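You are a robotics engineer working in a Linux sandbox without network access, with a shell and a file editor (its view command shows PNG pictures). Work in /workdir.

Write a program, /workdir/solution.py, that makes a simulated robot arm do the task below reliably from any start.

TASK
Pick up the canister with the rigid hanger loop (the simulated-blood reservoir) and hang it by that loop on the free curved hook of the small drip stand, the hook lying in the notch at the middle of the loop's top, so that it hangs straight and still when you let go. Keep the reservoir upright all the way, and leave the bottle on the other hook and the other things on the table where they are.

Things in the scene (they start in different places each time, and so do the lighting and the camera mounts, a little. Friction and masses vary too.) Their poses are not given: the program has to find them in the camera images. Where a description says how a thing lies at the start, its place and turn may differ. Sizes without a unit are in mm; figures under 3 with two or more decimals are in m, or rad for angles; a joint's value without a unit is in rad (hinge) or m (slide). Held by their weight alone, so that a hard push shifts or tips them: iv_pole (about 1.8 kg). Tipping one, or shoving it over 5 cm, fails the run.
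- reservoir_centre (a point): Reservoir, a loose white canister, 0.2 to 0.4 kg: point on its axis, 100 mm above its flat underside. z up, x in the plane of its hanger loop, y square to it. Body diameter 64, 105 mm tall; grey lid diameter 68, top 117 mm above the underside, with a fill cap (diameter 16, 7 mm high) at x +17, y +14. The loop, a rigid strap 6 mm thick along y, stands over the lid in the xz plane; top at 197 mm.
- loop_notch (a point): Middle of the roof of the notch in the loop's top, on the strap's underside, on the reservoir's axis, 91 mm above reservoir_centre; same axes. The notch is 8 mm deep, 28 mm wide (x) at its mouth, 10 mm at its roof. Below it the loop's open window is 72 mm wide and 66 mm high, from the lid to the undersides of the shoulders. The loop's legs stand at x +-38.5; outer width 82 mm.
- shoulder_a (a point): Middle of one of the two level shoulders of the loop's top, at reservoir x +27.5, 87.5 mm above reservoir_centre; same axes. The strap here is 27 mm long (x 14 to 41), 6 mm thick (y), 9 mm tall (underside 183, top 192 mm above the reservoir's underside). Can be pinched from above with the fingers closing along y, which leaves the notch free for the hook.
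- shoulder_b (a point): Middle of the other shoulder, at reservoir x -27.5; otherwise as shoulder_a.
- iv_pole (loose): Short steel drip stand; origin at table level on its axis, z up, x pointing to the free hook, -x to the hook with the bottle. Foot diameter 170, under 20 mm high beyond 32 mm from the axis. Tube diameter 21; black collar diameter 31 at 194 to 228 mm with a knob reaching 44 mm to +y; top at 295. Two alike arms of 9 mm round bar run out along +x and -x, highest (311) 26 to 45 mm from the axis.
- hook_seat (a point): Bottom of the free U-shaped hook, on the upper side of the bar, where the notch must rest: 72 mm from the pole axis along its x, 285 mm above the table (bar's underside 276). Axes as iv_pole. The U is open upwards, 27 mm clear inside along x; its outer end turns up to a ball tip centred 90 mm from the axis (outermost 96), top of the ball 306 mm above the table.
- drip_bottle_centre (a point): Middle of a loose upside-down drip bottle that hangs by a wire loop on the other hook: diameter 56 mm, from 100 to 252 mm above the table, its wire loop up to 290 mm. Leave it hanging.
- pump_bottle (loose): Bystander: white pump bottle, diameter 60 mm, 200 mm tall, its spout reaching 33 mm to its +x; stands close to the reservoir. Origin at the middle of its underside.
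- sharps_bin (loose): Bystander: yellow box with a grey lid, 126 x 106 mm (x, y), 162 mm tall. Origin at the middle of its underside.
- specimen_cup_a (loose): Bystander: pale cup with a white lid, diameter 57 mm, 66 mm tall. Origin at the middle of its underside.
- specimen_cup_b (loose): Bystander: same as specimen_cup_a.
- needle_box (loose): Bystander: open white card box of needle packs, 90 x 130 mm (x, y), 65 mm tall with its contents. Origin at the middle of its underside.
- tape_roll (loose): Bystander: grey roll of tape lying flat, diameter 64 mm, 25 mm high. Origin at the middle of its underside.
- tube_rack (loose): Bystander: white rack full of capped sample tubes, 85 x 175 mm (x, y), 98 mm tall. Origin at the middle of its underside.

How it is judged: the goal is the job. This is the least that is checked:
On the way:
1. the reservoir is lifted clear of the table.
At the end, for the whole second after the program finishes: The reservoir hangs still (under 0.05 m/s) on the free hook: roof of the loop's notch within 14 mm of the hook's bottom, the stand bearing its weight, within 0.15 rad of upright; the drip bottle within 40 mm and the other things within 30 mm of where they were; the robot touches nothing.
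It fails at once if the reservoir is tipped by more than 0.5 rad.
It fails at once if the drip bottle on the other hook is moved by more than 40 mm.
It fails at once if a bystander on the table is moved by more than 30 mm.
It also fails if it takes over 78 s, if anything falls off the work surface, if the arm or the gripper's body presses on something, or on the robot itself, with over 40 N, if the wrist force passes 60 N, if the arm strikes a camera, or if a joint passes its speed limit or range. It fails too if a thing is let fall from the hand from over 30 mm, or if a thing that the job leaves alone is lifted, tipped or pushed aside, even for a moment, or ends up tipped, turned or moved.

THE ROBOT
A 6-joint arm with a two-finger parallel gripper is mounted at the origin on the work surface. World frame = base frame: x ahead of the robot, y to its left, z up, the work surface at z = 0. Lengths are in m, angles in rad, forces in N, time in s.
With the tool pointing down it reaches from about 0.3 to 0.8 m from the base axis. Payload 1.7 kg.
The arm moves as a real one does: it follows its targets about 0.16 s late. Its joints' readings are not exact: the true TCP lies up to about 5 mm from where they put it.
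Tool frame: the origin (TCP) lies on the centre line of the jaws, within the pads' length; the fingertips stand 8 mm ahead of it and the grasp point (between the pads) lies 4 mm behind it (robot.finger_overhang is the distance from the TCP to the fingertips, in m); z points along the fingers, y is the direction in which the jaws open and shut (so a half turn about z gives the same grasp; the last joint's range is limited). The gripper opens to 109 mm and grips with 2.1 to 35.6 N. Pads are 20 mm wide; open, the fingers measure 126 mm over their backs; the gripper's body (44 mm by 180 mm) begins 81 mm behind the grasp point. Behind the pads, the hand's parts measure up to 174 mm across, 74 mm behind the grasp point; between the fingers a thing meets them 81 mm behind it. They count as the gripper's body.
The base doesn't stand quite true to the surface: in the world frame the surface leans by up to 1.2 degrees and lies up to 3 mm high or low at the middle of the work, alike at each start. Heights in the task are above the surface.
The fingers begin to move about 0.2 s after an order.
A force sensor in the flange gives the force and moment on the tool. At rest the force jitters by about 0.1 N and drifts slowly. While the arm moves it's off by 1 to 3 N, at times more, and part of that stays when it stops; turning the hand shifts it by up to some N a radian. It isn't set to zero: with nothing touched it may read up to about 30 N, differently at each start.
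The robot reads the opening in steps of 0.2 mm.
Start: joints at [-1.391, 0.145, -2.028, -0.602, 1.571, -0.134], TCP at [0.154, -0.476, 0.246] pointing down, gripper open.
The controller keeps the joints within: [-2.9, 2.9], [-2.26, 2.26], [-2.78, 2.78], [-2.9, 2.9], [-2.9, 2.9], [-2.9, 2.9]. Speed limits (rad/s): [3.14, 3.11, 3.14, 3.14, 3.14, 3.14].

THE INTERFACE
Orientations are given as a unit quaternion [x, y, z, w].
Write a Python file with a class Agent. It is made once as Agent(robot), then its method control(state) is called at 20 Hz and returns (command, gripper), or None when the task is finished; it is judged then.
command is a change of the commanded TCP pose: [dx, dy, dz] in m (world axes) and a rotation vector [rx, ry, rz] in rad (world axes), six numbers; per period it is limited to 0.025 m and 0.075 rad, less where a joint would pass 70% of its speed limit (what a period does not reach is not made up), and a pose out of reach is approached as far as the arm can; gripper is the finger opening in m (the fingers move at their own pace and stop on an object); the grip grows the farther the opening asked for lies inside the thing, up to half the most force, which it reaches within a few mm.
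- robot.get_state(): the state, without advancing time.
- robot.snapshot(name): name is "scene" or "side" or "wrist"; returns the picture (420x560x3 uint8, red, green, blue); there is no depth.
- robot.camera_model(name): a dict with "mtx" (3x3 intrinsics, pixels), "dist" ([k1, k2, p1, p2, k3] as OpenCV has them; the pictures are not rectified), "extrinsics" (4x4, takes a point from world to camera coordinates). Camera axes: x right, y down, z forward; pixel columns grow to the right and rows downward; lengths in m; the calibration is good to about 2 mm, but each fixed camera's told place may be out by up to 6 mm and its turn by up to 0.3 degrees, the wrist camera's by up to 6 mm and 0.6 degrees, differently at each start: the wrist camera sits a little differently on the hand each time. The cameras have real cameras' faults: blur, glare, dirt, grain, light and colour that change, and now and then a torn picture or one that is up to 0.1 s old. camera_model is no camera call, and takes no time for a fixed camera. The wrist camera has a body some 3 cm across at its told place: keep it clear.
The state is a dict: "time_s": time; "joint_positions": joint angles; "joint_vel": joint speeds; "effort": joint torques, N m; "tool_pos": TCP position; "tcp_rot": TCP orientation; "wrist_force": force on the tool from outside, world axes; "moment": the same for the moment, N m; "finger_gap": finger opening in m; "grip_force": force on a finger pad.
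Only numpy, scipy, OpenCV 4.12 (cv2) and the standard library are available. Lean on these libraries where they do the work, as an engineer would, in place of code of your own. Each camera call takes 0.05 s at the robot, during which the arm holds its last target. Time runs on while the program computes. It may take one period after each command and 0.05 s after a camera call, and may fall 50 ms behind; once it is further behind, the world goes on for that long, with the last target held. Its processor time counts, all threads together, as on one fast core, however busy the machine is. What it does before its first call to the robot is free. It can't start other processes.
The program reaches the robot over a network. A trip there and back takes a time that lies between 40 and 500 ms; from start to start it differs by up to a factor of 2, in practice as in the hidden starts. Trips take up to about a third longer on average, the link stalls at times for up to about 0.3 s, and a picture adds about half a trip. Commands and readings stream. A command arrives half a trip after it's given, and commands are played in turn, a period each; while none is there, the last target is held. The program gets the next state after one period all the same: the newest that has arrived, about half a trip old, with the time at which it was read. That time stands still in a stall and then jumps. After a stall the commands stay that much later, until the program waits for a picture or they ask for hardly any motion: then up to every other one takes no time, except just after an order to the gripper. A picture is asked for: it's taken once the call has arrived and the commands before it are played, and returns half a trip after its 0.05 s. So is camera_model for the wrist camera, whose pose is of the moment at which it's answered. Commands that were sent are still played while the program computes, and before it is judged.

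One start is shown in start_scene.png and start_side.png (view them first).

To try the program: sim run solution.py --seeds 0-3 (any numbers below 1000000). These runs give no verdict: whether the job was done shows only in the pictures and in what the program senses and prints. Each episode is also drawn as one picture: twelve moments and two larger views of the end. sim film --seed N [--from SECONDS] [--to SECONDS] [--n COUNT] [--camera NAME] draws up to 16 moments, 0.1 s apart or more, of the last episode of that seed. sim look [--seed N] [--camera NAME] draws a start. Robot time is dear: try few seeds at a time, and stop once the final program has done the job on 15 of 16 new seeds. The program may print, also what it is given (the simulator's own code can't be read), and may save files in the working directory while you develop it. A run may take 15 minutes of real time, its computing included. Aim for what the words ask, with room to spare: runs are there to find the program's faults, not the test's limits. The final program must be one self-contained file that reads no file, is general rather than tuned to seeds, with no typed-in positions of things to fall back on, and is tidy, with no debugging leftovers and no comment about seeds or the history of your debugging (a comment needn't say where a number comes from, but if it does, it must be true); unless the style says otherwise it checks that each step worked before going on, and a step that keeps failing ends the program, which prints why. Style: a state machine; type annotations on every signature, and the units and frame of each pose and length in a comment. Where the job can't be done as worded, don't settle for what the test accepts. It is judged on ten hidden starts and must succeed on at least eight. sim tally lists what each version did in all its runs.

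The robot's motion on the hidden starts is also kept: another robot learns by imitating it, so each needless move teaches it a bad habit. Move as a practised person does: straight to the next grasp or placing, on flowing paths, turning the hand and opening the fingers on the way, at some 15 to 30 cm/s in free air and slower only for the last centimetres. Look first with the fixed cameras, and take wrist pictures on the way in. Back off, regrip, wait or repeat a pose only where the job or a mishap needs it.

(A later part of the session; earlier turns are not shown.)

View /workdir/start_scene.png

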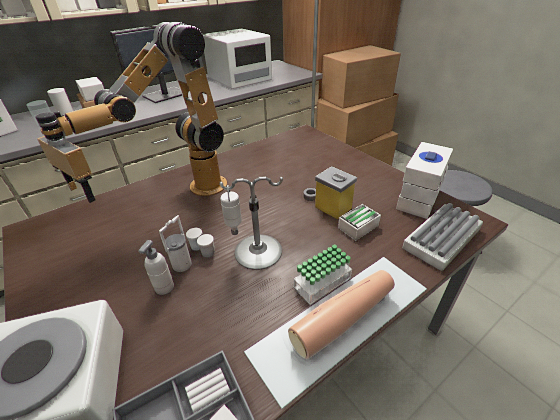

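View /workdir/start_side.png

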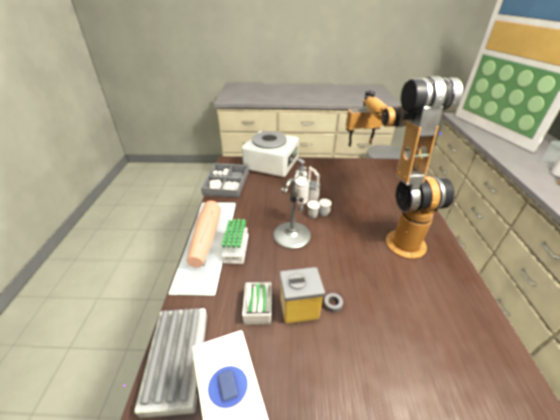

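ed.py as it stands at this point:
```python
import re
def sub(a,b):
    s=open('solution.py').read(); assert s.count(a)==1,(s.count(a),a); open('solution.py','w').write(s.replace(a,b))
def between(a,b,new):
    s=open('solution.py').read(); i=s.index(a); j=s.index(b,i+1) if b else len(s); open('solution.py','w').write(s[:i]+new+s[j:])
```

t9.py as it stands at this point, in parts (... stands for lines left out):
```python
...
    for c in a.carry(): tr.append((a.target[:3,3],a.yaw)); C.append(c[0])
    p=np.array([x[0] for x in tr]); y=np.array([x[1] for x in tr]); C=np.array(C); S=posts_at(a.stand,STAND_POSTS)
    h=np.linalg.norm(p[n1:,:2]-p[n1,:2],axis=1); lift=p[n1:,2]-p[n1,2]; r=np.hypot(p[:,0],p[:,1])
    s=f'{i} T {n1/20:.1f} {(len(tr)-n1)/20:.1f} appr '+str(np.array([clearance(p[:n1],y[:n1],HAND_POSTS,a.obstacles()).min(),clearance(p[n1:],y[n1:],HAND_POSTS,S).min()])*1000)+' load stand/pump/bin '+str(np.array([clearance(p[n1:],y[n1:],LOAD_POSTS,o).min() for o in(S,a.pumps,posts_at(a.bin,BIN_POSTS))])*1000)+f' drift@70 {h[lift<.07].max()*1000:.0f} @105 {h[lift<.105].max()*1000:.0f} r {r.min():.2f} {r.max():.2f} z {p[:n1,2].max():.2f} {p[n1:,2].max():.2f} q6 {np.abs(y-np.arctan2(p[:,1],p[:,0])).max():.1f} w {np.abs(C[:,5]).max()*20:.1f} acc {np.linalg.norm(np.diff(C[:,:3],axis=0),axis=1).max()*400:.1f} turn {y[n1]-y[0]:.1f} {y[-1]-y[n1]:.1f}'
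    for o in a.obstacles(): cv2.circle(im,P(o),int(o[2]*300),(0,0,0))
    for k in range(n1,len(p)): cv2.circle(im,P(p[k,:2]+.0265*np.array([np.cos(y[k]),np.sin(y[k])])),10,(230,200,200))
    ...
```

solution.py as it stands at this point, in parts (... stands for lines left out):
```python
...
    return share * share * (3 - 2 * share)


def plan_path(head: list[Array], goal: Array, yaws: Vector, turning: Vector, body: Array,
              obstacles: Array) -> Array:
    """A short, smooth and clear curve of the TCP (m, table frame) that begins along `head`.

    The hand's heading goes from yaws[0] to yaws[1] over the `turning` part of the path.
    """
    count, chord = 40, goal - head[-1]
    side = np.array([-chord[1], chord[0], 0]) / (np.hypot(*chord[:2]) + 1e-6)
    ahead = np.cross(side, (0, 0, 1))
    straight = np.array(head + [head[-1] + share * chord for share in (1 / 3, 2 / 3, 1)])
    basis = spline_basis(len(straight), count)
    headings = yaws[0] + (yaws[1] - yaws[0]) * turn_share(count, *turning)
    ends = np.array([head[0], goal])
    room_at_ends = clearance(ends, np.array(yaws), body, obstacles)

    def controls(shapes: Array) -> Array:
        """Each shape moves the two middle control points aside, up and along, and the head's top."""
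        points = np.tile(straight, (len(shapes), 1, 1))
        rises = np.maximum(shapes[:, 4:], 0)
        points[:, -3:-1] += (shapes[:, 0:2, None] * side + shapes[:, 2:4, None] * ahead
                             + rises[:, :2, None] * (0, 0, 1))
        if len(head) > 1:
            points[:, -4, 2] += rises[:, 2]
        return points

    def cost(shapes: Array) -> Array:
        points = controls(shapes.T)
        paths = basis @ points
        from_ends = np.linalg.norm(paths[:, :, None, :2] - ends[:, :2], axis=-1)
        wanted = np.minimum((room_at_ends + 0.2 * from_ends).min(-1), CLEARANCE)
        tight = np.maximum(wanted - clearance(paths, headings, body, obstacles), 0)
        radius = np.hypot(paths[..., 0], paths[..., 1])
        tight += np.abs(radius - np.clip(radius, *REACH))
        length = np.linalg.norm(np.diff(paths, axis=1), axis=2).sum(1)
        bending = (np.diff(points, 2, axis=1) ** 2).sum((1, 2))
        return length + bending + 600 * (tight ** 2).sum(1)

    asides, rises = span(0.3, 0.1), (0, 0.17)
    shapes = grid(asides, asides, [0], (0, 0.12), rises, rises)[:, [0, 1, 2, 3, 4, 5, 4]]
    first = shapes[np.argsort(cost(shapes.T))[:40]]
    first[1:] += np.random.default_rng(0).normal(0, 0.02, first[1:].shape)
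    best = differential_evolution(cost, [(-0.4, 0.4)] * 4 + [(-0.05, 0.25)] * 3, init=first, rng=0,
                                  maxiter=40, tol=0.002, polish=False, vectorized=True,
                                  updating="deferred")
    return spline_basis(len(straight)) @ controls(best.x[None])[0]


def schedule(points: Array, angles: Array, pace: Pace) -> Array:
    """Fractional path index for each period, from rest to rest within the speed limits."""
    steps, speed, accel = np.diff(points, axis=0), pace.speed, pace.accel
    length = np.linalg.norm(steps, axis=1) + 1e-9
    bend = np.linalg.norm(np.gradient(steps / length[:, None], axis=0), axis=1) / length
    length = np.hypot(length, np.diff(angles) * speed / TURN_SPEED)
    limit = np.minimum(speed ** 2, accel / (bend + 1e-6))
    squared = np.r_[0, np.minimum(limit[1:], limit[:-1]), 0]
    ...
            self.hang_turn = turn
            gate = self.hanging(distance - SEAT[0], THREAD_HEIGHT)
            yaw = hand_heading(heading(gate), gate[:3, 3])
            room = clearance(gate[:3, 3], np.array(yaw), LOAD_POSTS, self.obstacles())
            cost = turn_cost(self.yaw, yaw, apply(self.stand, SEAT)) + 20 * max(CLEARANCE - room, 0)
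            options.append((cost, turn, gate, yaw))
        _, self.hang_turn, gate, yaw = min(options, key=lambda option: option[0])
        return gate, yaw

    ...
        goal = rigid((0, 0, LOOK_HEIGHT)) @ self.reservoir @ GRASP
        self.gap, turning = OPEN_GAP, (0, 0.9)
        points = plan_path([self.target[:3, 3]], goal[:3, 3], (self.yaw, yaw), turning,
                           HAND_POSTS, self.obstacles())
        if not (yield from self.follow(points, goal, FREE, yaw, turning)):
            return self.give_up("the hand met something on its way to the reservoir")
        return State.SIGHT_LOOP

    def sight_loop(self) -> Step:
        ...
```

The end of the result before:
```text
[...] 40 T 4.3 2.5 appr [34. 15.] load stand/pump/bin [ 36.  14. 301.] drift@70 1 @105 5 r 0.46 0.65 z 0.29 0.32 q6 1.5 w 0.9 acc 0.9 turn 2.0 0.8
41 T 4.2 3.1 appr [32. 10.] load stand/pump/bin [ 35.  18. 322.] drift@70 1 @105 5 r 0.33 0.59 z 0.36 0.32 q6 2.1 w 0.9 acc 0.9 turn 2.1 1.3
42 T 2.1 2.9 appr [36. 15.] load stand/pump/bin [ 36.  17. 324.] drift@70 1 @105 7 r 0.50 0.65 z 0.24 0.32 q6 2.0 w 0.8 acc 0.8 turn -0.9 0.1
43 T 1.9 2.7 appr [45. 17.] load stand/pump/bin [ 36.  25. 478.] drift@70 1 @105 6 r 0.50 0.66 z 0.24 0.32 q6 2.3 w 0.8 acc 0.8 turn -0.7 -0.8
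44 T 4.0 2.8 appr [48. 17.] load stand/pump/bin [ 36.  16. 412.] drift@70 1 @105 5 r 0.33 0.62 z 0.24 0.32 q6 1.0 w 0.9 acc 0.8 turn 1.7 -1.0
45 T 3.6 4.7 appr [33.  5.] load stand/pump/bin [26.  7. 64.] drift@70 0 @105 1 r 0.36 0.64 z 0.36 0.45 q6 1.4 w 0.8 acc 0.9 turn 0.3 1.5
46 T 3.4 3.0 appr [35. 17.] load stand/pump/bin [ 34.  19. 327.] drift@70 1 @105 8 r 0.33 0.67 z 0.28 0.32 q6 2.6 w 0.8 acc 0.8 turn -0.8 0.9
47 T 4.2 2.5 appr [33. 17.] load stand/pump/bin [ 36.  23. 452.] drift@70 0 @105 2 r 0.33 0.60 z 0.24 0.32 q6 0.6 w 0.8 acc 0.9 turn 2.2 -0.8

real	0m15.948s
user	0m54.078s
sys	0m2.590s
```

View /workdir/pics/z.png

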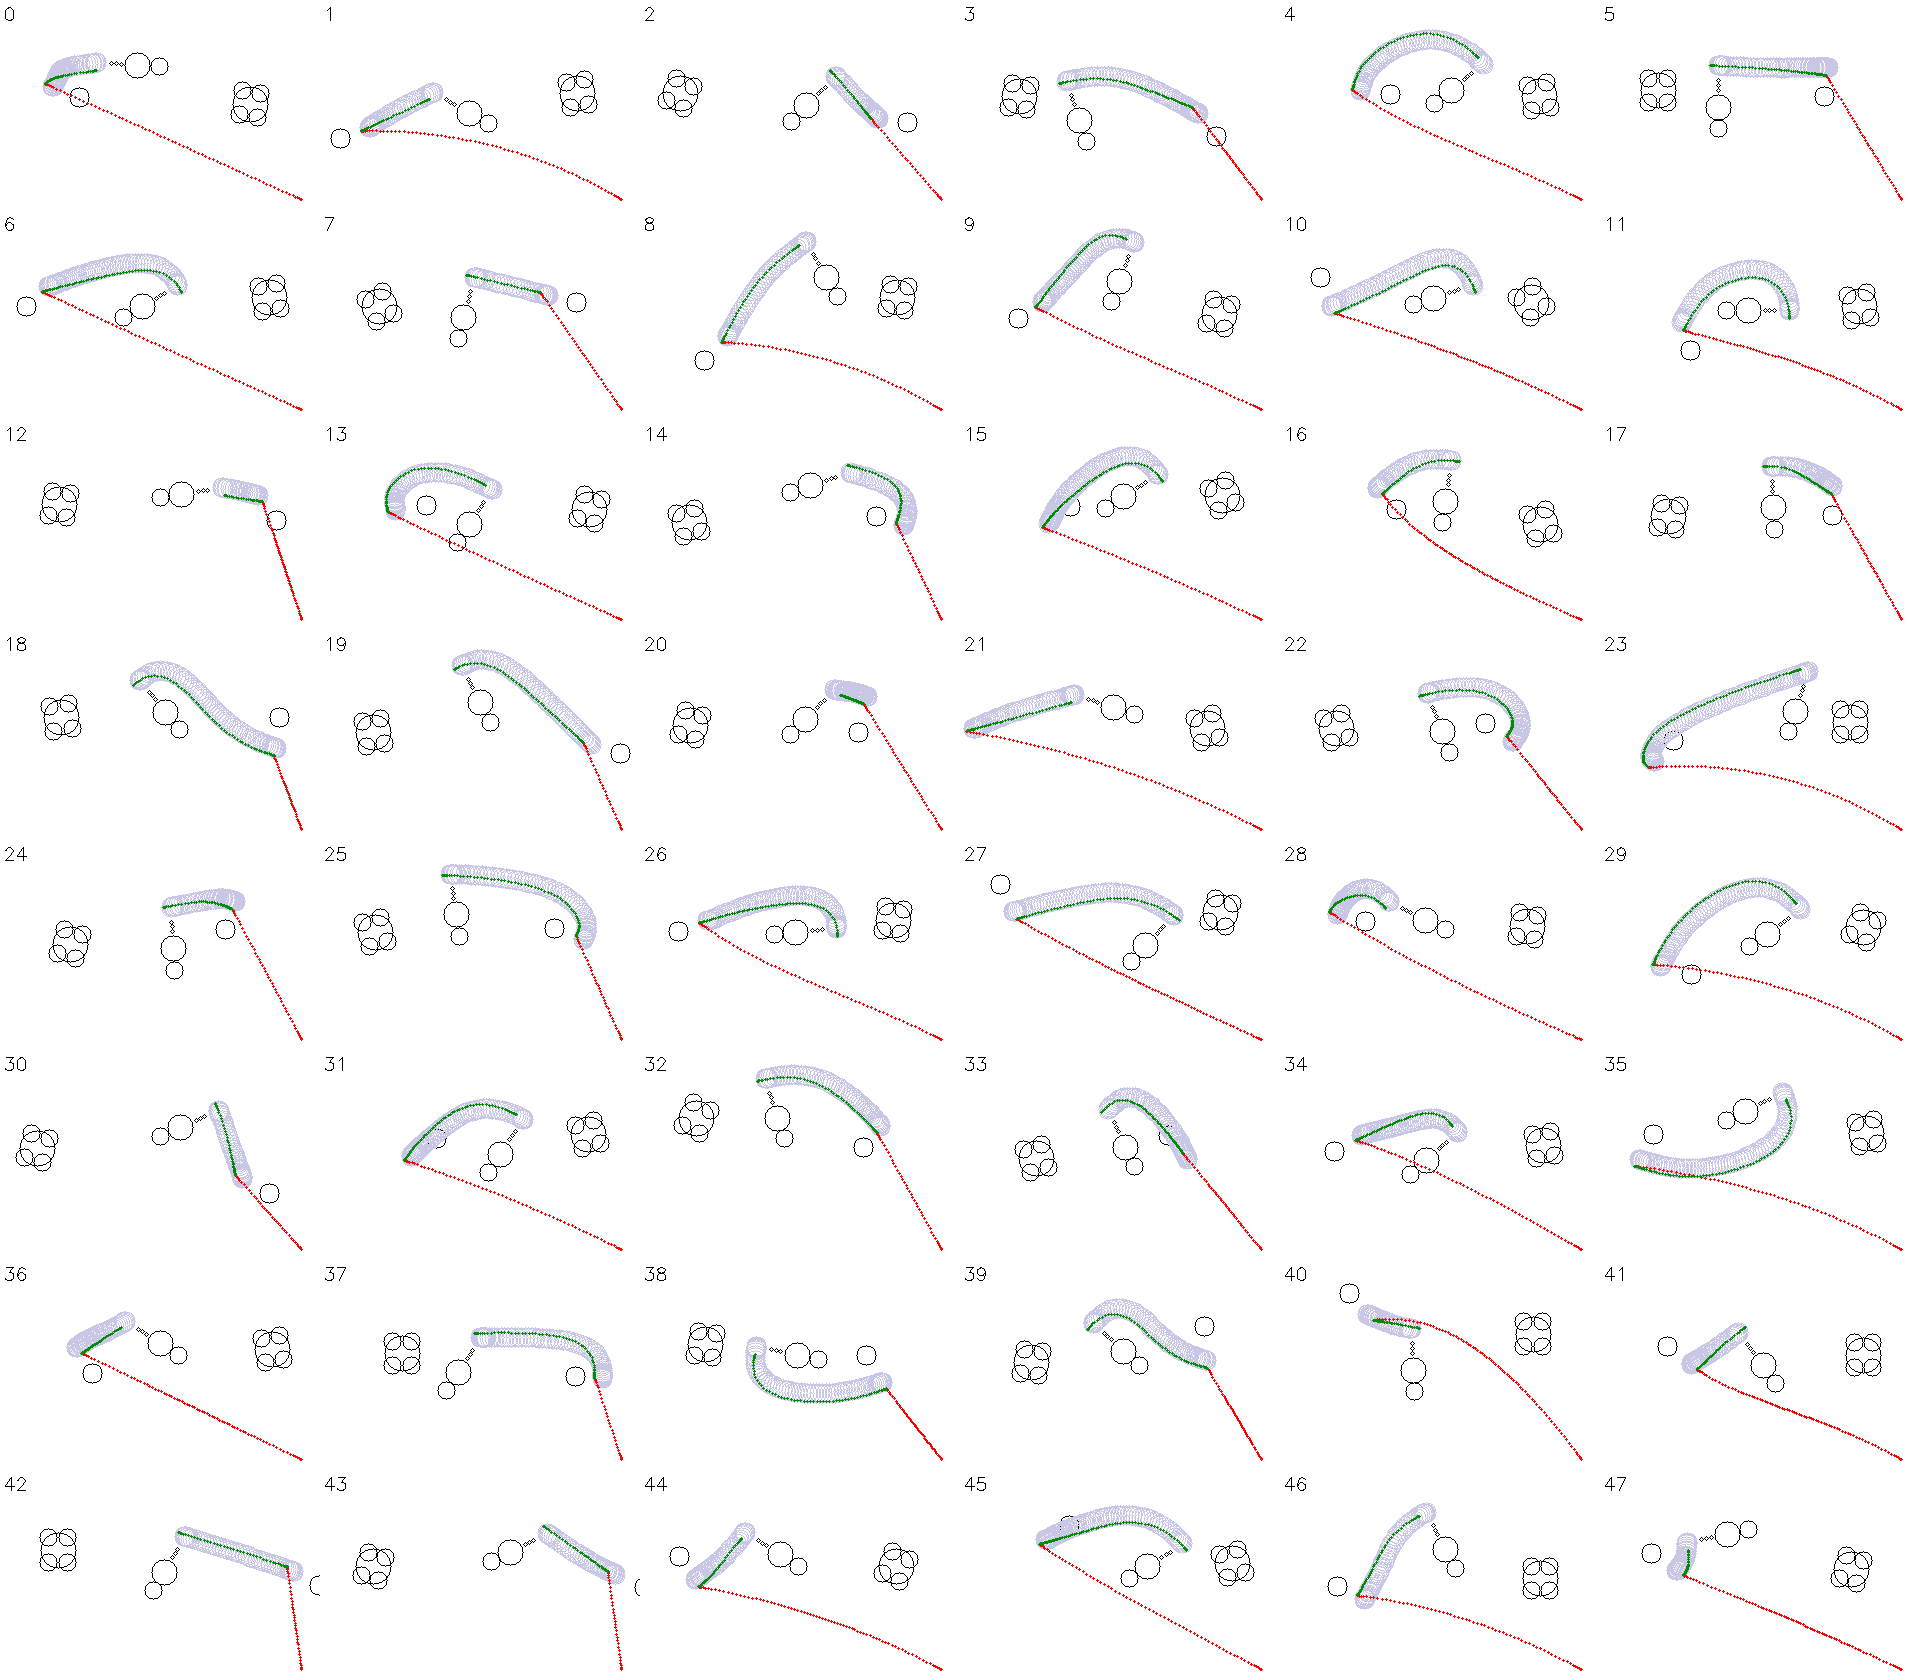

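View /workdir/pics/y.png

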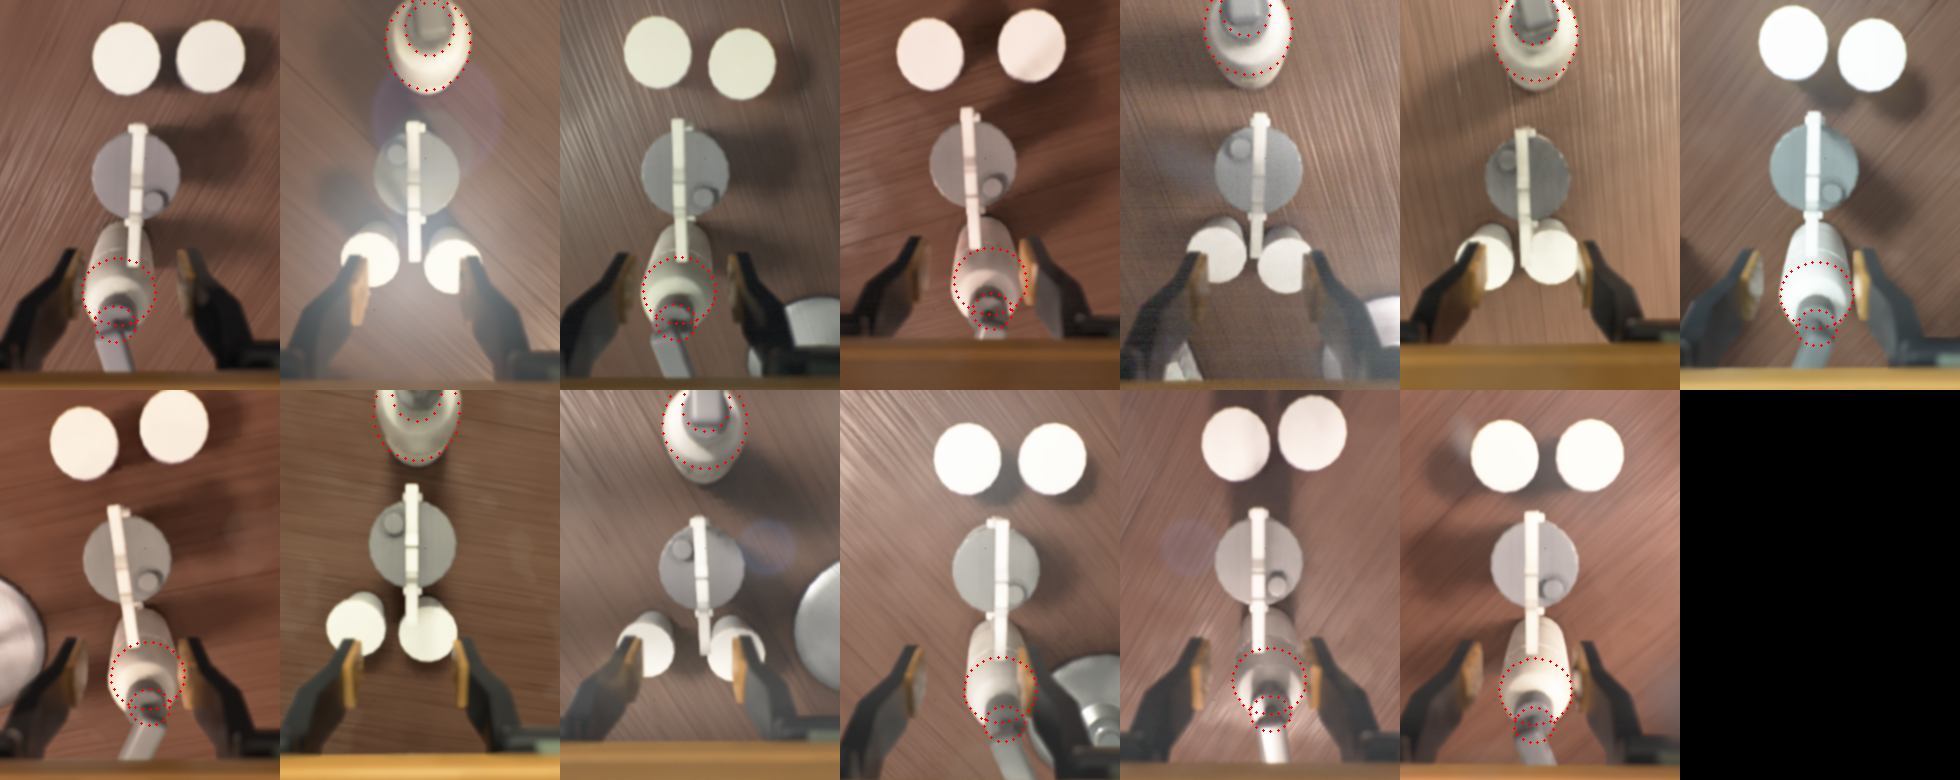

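```bash
cd /workdir; export OPENBLAS_NUM_THREADS=1; python3 - <<'E'
from ed import *
between("def plan_path","def schedule",'''def plan_path(head: list[Array], goal: Array, yaws: Vector, turning: Vector, body: Array,
              obstacles: Array) -> Array | None:
    """A short, smooth, clear curve of the TCP (m, table frame) that begins along `head`, if any.

    The hand's heading goes from yaws[0] to yaws[1] over the `turning` part of the path.
    A path that begins with a lift arrives level.
    """
    count, chord = 56, goal - head[-1]
    side = np.array([-chord[1], chord[0], 0]) / (np.hypot(*chord[:2]) + 1e-6)
    ahead = np.cross(side, (0, 0, 1))
    straight = np.array(head + [head[-1] + share * chord for share in (1 / 3, 2 / 3, 1)])
    raised = slice(-4, -2) if len(head) > 1 else slice(-3, -1)
    basis = spline_basis(len(straight), count)
    headings = yaws[0] + (yaws[1] - yaws[0]) * turn_share(count, *turning)
    ends = np.array([head[0], goal])
    room_at_ends = clearance(ends, np.array(yaws), body, obstacles)

    def controls(shapes: Array) -> Array:
        """Control points for each shape: two moved aside, two moved ahead and two raised (m)."""
        points = np.tile(straight, (len(shapes), 1, 1))
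        points[:, -3:-1] += shapes[:, 0:2, None] * side + shapes[:, 2:4, None] * ahead
        points[:, raised, 2] += np.maximum(shapes[:, 4:], 0)
        return points

    def shortfall(paths: Array) -> Array:
        """How far each point falls short of the room wanted, or lies out of reach (m)."""
        from_ends = np.linalg.norm(paths[..., None, :2] - ends[:, :2], axis=-1)
        wanted = np.minimum((room_at_ends + 0.2 * from_ends).min(-1), CLEARANCE)
        radius = np.hypot(paths[..., 0], paths[..., 1])
        return (np.maximum(wanted - clearance(paths, headings, body, obstacles), 0)
                + np.abs(radius - np.clip(radius, *REACH)))

    def cost(shapes: Array) -> Array:
        points = controls(shapes.T)
        paths = basis @ points
        length = np.linalg.norm(np.diff(paths, axis=1), axis=2).sum(1)
        bending = (np.diff(points, 2, axis=1) ** 2).sum((1, 2))
        return length + bending + 900 * (shortfall(paths) ** 2).sum(1)

    asides = span(0.3, 0.1)
    shapes = grid(asides, asides, (-0.1, 0.03), (0, 0.12), (0, 0.17))[:, [0, 1, 2, 3, 4, 4]]
    first = shapes[np.argsort(cost(shapes.T))[:36]]
    first[1:] += np.random.default_rng(0).normal(0, 0.02, first[1:].shape)
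    best = differential_evolution(cost, [(-0.4, 0.4)] * 4 + [(-0.05, 0.25)] * 2, init=first, rng=0,
                                  maxiter=40, tol=0.002, polish=False, vectorized=True,
                                  updating="deferred")
    points = controls(best.x[None])[0]
    if shortfall(basis @ points).max() > CLEARANCE:
        return None
    return spline_basis(len(straight)) @ points


''')
sub('''                           HAND_POSTS, self.obstacles())
''','''                           HAND_POSTS, self.obstacles())
        if points is None:
            return self.give_up("there is no clear way to the reservoir")
''')
sub('''                           self.obstacles())
''','''                           self.obstacles())
        if points is None:
            return self.give_up("there is no clear way to the hook")
''')
E
sed -i 's/np.abs(y-np.arctan2(p\[:,1\],p\[:,0\])).max():.1f/np.abs(y-np.array([base_turn(q) for q in p])).max():.2f/' t9.py; time python3 t9.py | cut -c1-170
```

View /workdir/pics/z.png

```text
0 T 3.9 4.4 appr [36. 17.] load stand/pump/bin [ 36.  17. 431.] drift@70 0 @105 2 r 0.34 0.66 z 0.25 0.32 q6 2.44 w 1.0 acc 1.0 turn -0.7 1.9
1 T 3.8 2.5 appr [34. 17.] load stand/pump/bin [ 36.  23. 379.] drift@70 1 @105 6 r 0.33 0.55 z 0.36 0.32 q6 1.82 w 0.7 acc 0.9 turn 0.1 0.6
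2 T 1.9 2.5 appr [36.  9.] load stand/pump/bin [ 35.  17. 410.] drift@70 1 @105 6 r 0.45 0.59 z 0.24 0.32 q6 2.07 w 0.8 acc 0.8 turn -0.4 -0.7
3 T 2.4 3.5 appr [36.  9.] load stand/pump/bin [33. 19. 57.] drift@70 1 @105 10 r 0.47 0.58 z 0.24 0.32 q6 1.76 w 0.8 acc 0.7 turn -1.1 1.1
4 T 3.6 3.8 appr [33. 17.] load stand/pump/bin [31. 23. 96.] drift@70 1 @105 9 r 0.33 0.72 z 0.37 0.32 q6 2.44 w 0.7 acc 0.9 turn -0.4 -0.8
5 T 2.5 3.6 appr [35.  9.] load stand/pump/bin [ 34.  17. 102.] drift@70 1 @105 7 r 0.48 0.62 z 0.25 0.32 q6 1.74 w 0.9 acc 0.8 turn 1.0 -1.3
6 T 4.0 3.8 appr [33. 11.] load stand/pump/bin [ 34.  18. 204.] drift@70 2 @105 17 r 0.33 0.67 z 0.38 0.32 q6 1.40 w 0.7 acc 0.9 turn 0.4 1.4
7 T 2.4 2.3 appr [36. 10.] load stand/pump/bin [ 36.  19. 232.] drift@70 1 @105 6 r 0.47 0.60 z 0.24 0.32 q6 1.80 w 0.6 acc 0.8 turn -0.7 0.1
8 T 3.2 3.0 appr [35. 17.] load stand/pump/bin [ 34.  30. 248.] drift@70 1 @105 8 r 0.33 0.70 z 0.24 0.32 q6 1.25 w 0.3 acc 0.8 turn 0.5 -0.3
9 T 3.5 3.2 appr [35. 17.] load stand/pump/bin [ 34.  15. 254.] drift@70 1 @105 11 r 0.34 0.73 z 0.28 0.32 q6 1.89 w 0.7 acc 0.8 turn 0.3 -1.0
10 T 4.2 3.5 appr [32.  8.] load stand/pump/bin [32. 23. 86.] drift@70 2 @105 18 r 0.33 0.64 z 0.30 0.32 q6 0.65 w 0.7 acc 0.8 turn 1.7 -0.1
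11 T 3.9 3.4 appr [33.  9.] load stand/pump/bin [ 33.  15. 132.] drift@70 2 @105 17 r 0.33 0.59 z 0.32 0.32 q6 0.35 w 0.7 acc 0.9 turn 1.5 -0.3
12 T 3.0 2.0 appr [35. 17.] load stand/pump/bin [ 36.  23. 443.] drift@70 0 @105 5 r 0.50 0.64 z 0.24 0.32 q6 1.34 w 0.9 acc 0.8 turn 1.9 -0.5
13 T 3.7 3.5 appr [32. 17.] load stand/pump/bin [ 32.  24. 226.] drift@70 1 @105 7 r 0.34 0.69 z 0.38 0.32 q6 2.29 w 0.6 acc 0.9 turn -0.1 -0.8
14 T 1.9 3.1 appr [35. 17.] load stand/pump/bin [ 36.  15. 467.] drift@70 1 @105 7 r 0.49 0.69 z 0.24 0.32 q6 2.50 w 0.8 acc 0.8 turn -0.6 -1.0
15 T 3.3 4.5 appr [36.  6.] load stand/pump/bin [ 30.   9. 109.] drift@70 1 @105 7 r 0.33 0.70 z 0.24 0.33 q6 1.35 w 0.8 acc 0.8 turn 0.3 1.5
16 T 4.3 2.7 appr [33.  9.] load stand/pump/bin [ 34.  18. 242.] drift@70 1 @105 7 r 0.35 0.68 z 0.38 0.32 q6 1.61 w 0.8 acc 0.9 turn 2.0 0.6
17 T 2.6 3.1 appr [35. 10.] load stand/pump/bin [ 35.  17. 262.] drift@70 1 @105 7 r 0.49 0.66 z 0.24 0.32 q6 1.40 w 0.9 acc 0.8 turn 1.1 -1.3
18 T 1.9 3.9 appr [61. 10.] load stand/pump/bin [ 33.  22. 179.] drift@70 1 @105 5 r 0.50 0.67 z 0.24 0.35 q6 0.93 w 0.9 acc 0.7 turn 1.0 -0.6
19 T 1.8 3.5 appr [36. 10.] load stand/pump/bin [ 34.  21. 248.] drift@70 2 @105 17 r 0.49 0.71 z 0.24 0.32 q6 1.13 w 0.6 acc 0.8 turn -0.5 0.6
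20 T 2.5 2.8 appr [35. 17.] load stand/pump/bin [ 36.  45. 384.] drift@70 0 @105 4 r 0.48 0.61 z 0.24 0.32 q6 1.12 w 1.0 acc 0.9 turn 0.8 1.2
21 T 4.2 3.2 appr [35. 17.] load stand/pump/bin [ 36.  30. 344.] drift@70 1 @105 7 r 0.33 0.70 z 0.24 0.32 q6 1.95 w 0.8 acc 0.8 turn 0.0 0.9
22 T 2.4 3.8 appr [35.  7.] load stand/pump/bin [ 31.  29. 219.] drift@70 1 @105 6 r 0.46 0.63 z 0.25 0.32 q6 1.69 w 0.8 acc 0.8 turn -1.0 1.1
23 T 3.6 5.0 appr [36. 17.] load stand/pump/bin [28. 15. 99.] drift@70 0 @105 1 r 0.33 0.70 z 0.25 0.45 q6 1.95 w 0.7 acc 0.8 turn 0.5 -1.1
24 T 2.5 3.0 appr [35. 13.] load stand/pump/bin [ 36.  17. 237.] drift@70 1 @105 5 r 0.49 0.64 z 0.24 0.32 q6 1.39 w 0.9 acc 0.8 turn 0.8 -1.1
25 T 2.1 3.9 appr [35.  7.] load stand/pump/bin [ 31.  23. 204.] drift@70 1 @105 6 r 0.49 0.71 z 0.24 0.32 q6 1.50 w 0.7 acc 0.8 turn -0.8 0.6
26 T 3.6 3.9 appr [34. 11.] load stand/pump/bin [34. 23. 86.] drift@70 2 @105 18 r 0.33 0.64 z 0.28 0.32 q6 1.76 w 0.7 acc 0.8 turn -0.1 1.4
27 T 4.3 3.6 appr [33.  8.] load stand/pump/bin [33. 19. 52.] drift@70 2 @105 12 r 0.34 0.65 z 0.36 0.32 q6 1.30 w 0.7 acc 0.9 turn 1.7 0.4
28 T 3.9 3.5 appr [34. 17.] load stand/pump/bin [ 36.  19. 372.] drift@70 0 @105 3 r 0.34 0.70 z 0.29 0.32 q6 2.31 w 0.9 acc 1.0 turn -0.6 1.4
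29 T 3.6 4.1 appr [35. 17.] load stand/pump/bin [ 31.  25. 115.] drift@70 2 @105 12 r 0.33 0.70 z 0.28 0.32 q6 2.57 w 0.5 acc 0.9 turn -0.6 -0.7
30 T 1.9 2.6 appr [36.  9.] load stand/pump/bin [ 35.  22. 506.] drift@70 1 @105 6 r 0.45 0.66 z 0.24 0.32 q6 2.34 w 0.8 acc 0.8 turn -0.8 -0.7
31 T 3.5 4.3 appr [35. 17.] load stand/pump/bin [ 31.  21. 106.] drift@70 0 @105 1 r 0.33 0.64 z 0.37 0.48 q6 2.01 w 0.7 acc 0.9 turn 0.2 -1.1
32 T 2.3 3.4 appr [35.  9.] load stand/pump/bin [ 33.  15. 139.] drift@70 1 @105 10 r 0.49 0.73 z 0.24 0.32 q6 1.36 w 0.6 acc 0.8 turn 0.7 -0.7
33 T 2.5 4.2 appr [35. 17.] load stand/pump/bin [ 33.  20. 179.] drift@70 0 @105 1 r 0.46 0.65 z 0.24 0.48 q6 1.91 w 0.8 acc 0.7 turn -1.2 1.3
34 T 3.7 3.5 appr [32. 17.] load stand/pump/bin [ 34.  26. 185.] drift@70 1 @105 10 r 0.36 0.61 z 0.39 0.32 q6 2.28 w 0.8 acc 0.9 turn 0.4 -1.5
35 T 3.9 4.3 appr [45. 17.] load stand/pump/bin [ 32.  16. 160.] drift@70 2 @105 8 r 0.33 0.66 z 0.24 0.34 q6 1.27 w 0.6 acc 0.9 turn 0.6 1.1
36 T 4.2 3.0 appr [34. 17.] load stand/pump/bin [ 36.  21. 392.] drift@70 1 @105 5 r 0.34 0.60 z 0.30 0.32 q6 0.72 w 1.0 acc 0.9 turn 2.0 -1.4
37 T 1.6 3.5 appr [35. 17.] load stand/pump/bin [ 36.  10. 167.] drift@70 1 @105 7 r 0.50 0.63 z 0.24 0.32 q6 2.07 w 0.6 acc 0.8 turn -0.4 -0.5
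38 T 2.7 3.8 appr [63. 17.] load stand/pump/bin [33. 23. 73.] drift@70 1 @105 5 r 0.34 0.52 z 0.24 0.36 q6 1.38 w 0.9 acc 0.7 turn 1.8 -0.7
39 T 2.5 3.5 appr [72.  9.] load stand/pump/bin [ 33.  34. 122.] drift@70 1 @105 9 r 0.48 0.63 z 0.24 0.32 q6 0.95 w 0.9 acc 0.7 turn 1.4 -0.9
40 T 4.3 2.5 appr [33. 15.] load stand/pump/bin [ 36.  14. 301.] drift@70 0 @105 5 r 0.46 0.65 z 0.29 0.32 q6 1.62 w 0.9 acc 0.9 turn 2.0 0.8
41 T 4.2 3.1 appr [33.  9.] load stand/pump/bin [ 35.  18. 322.] drift@70 1 @105 5 r 0.33 0.59 z 0.37 0.32 q6 2.23 w 0.9 acc 0.9 turn 2.1 1.3
42 T 2.1 2.9 appr [36. 14.] load stand/pump/bin [ 36.  17. 324.] drift@70 1 @105 7 r 0.50 0.65 z 0.24 0.32 q6 1.89 w 0.8 acc 0.8 turn -0.9 0.1
43 T 1.9 2.7 appr [45. 17.] load stand/pump/bin [ 36.  25. 478.] drift@70 1 @105 6 r 0.50 0.66 z 0.24 0.32 q6 2.25 w 0.8 acc 0.8 turn -0.7 -0.8
44 T 4.1 2.9 appr [46. 17.] load stand/pump/bin [ 36.  16. 412.] drift@70 1 @105 5 r 0.33 0.62 z 0.24 0.32 q6 0.86 w 0.9 acc 0.9 turn 1.7 -1.0
45 T 3.6 4.8 appr [33.  8.] load stand/pump/bin [31.  9. 64.] drift@70 0 @105 1 r 0.35 0.64 z 0.36 0.46 q6 1.30 w 0.8 acc 0.9 turn 0.3 1.5
46 T 3.4 3.0 appr [35. 17.] load stand/pump/bin [ 34.  19. 327.] drift@70 1 @105 8 r 0.33 0.67 z 0.28 0.32 q6 2.48 w 0.8 acc 0.8 turn -0.8 0.9
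47 T 4.2 2.6 appr [33. 17.] load stand/pump/bin [ 36.  23. 452.] drift@70 0 @105 2 r 0.33 0.60 z 0.24 0.32 q6 0.79 w 0.8 acc 0.9 turn 2.2 -0.8

real	0m16.950s
user	0m59.194s
sys	0m2.609s
```

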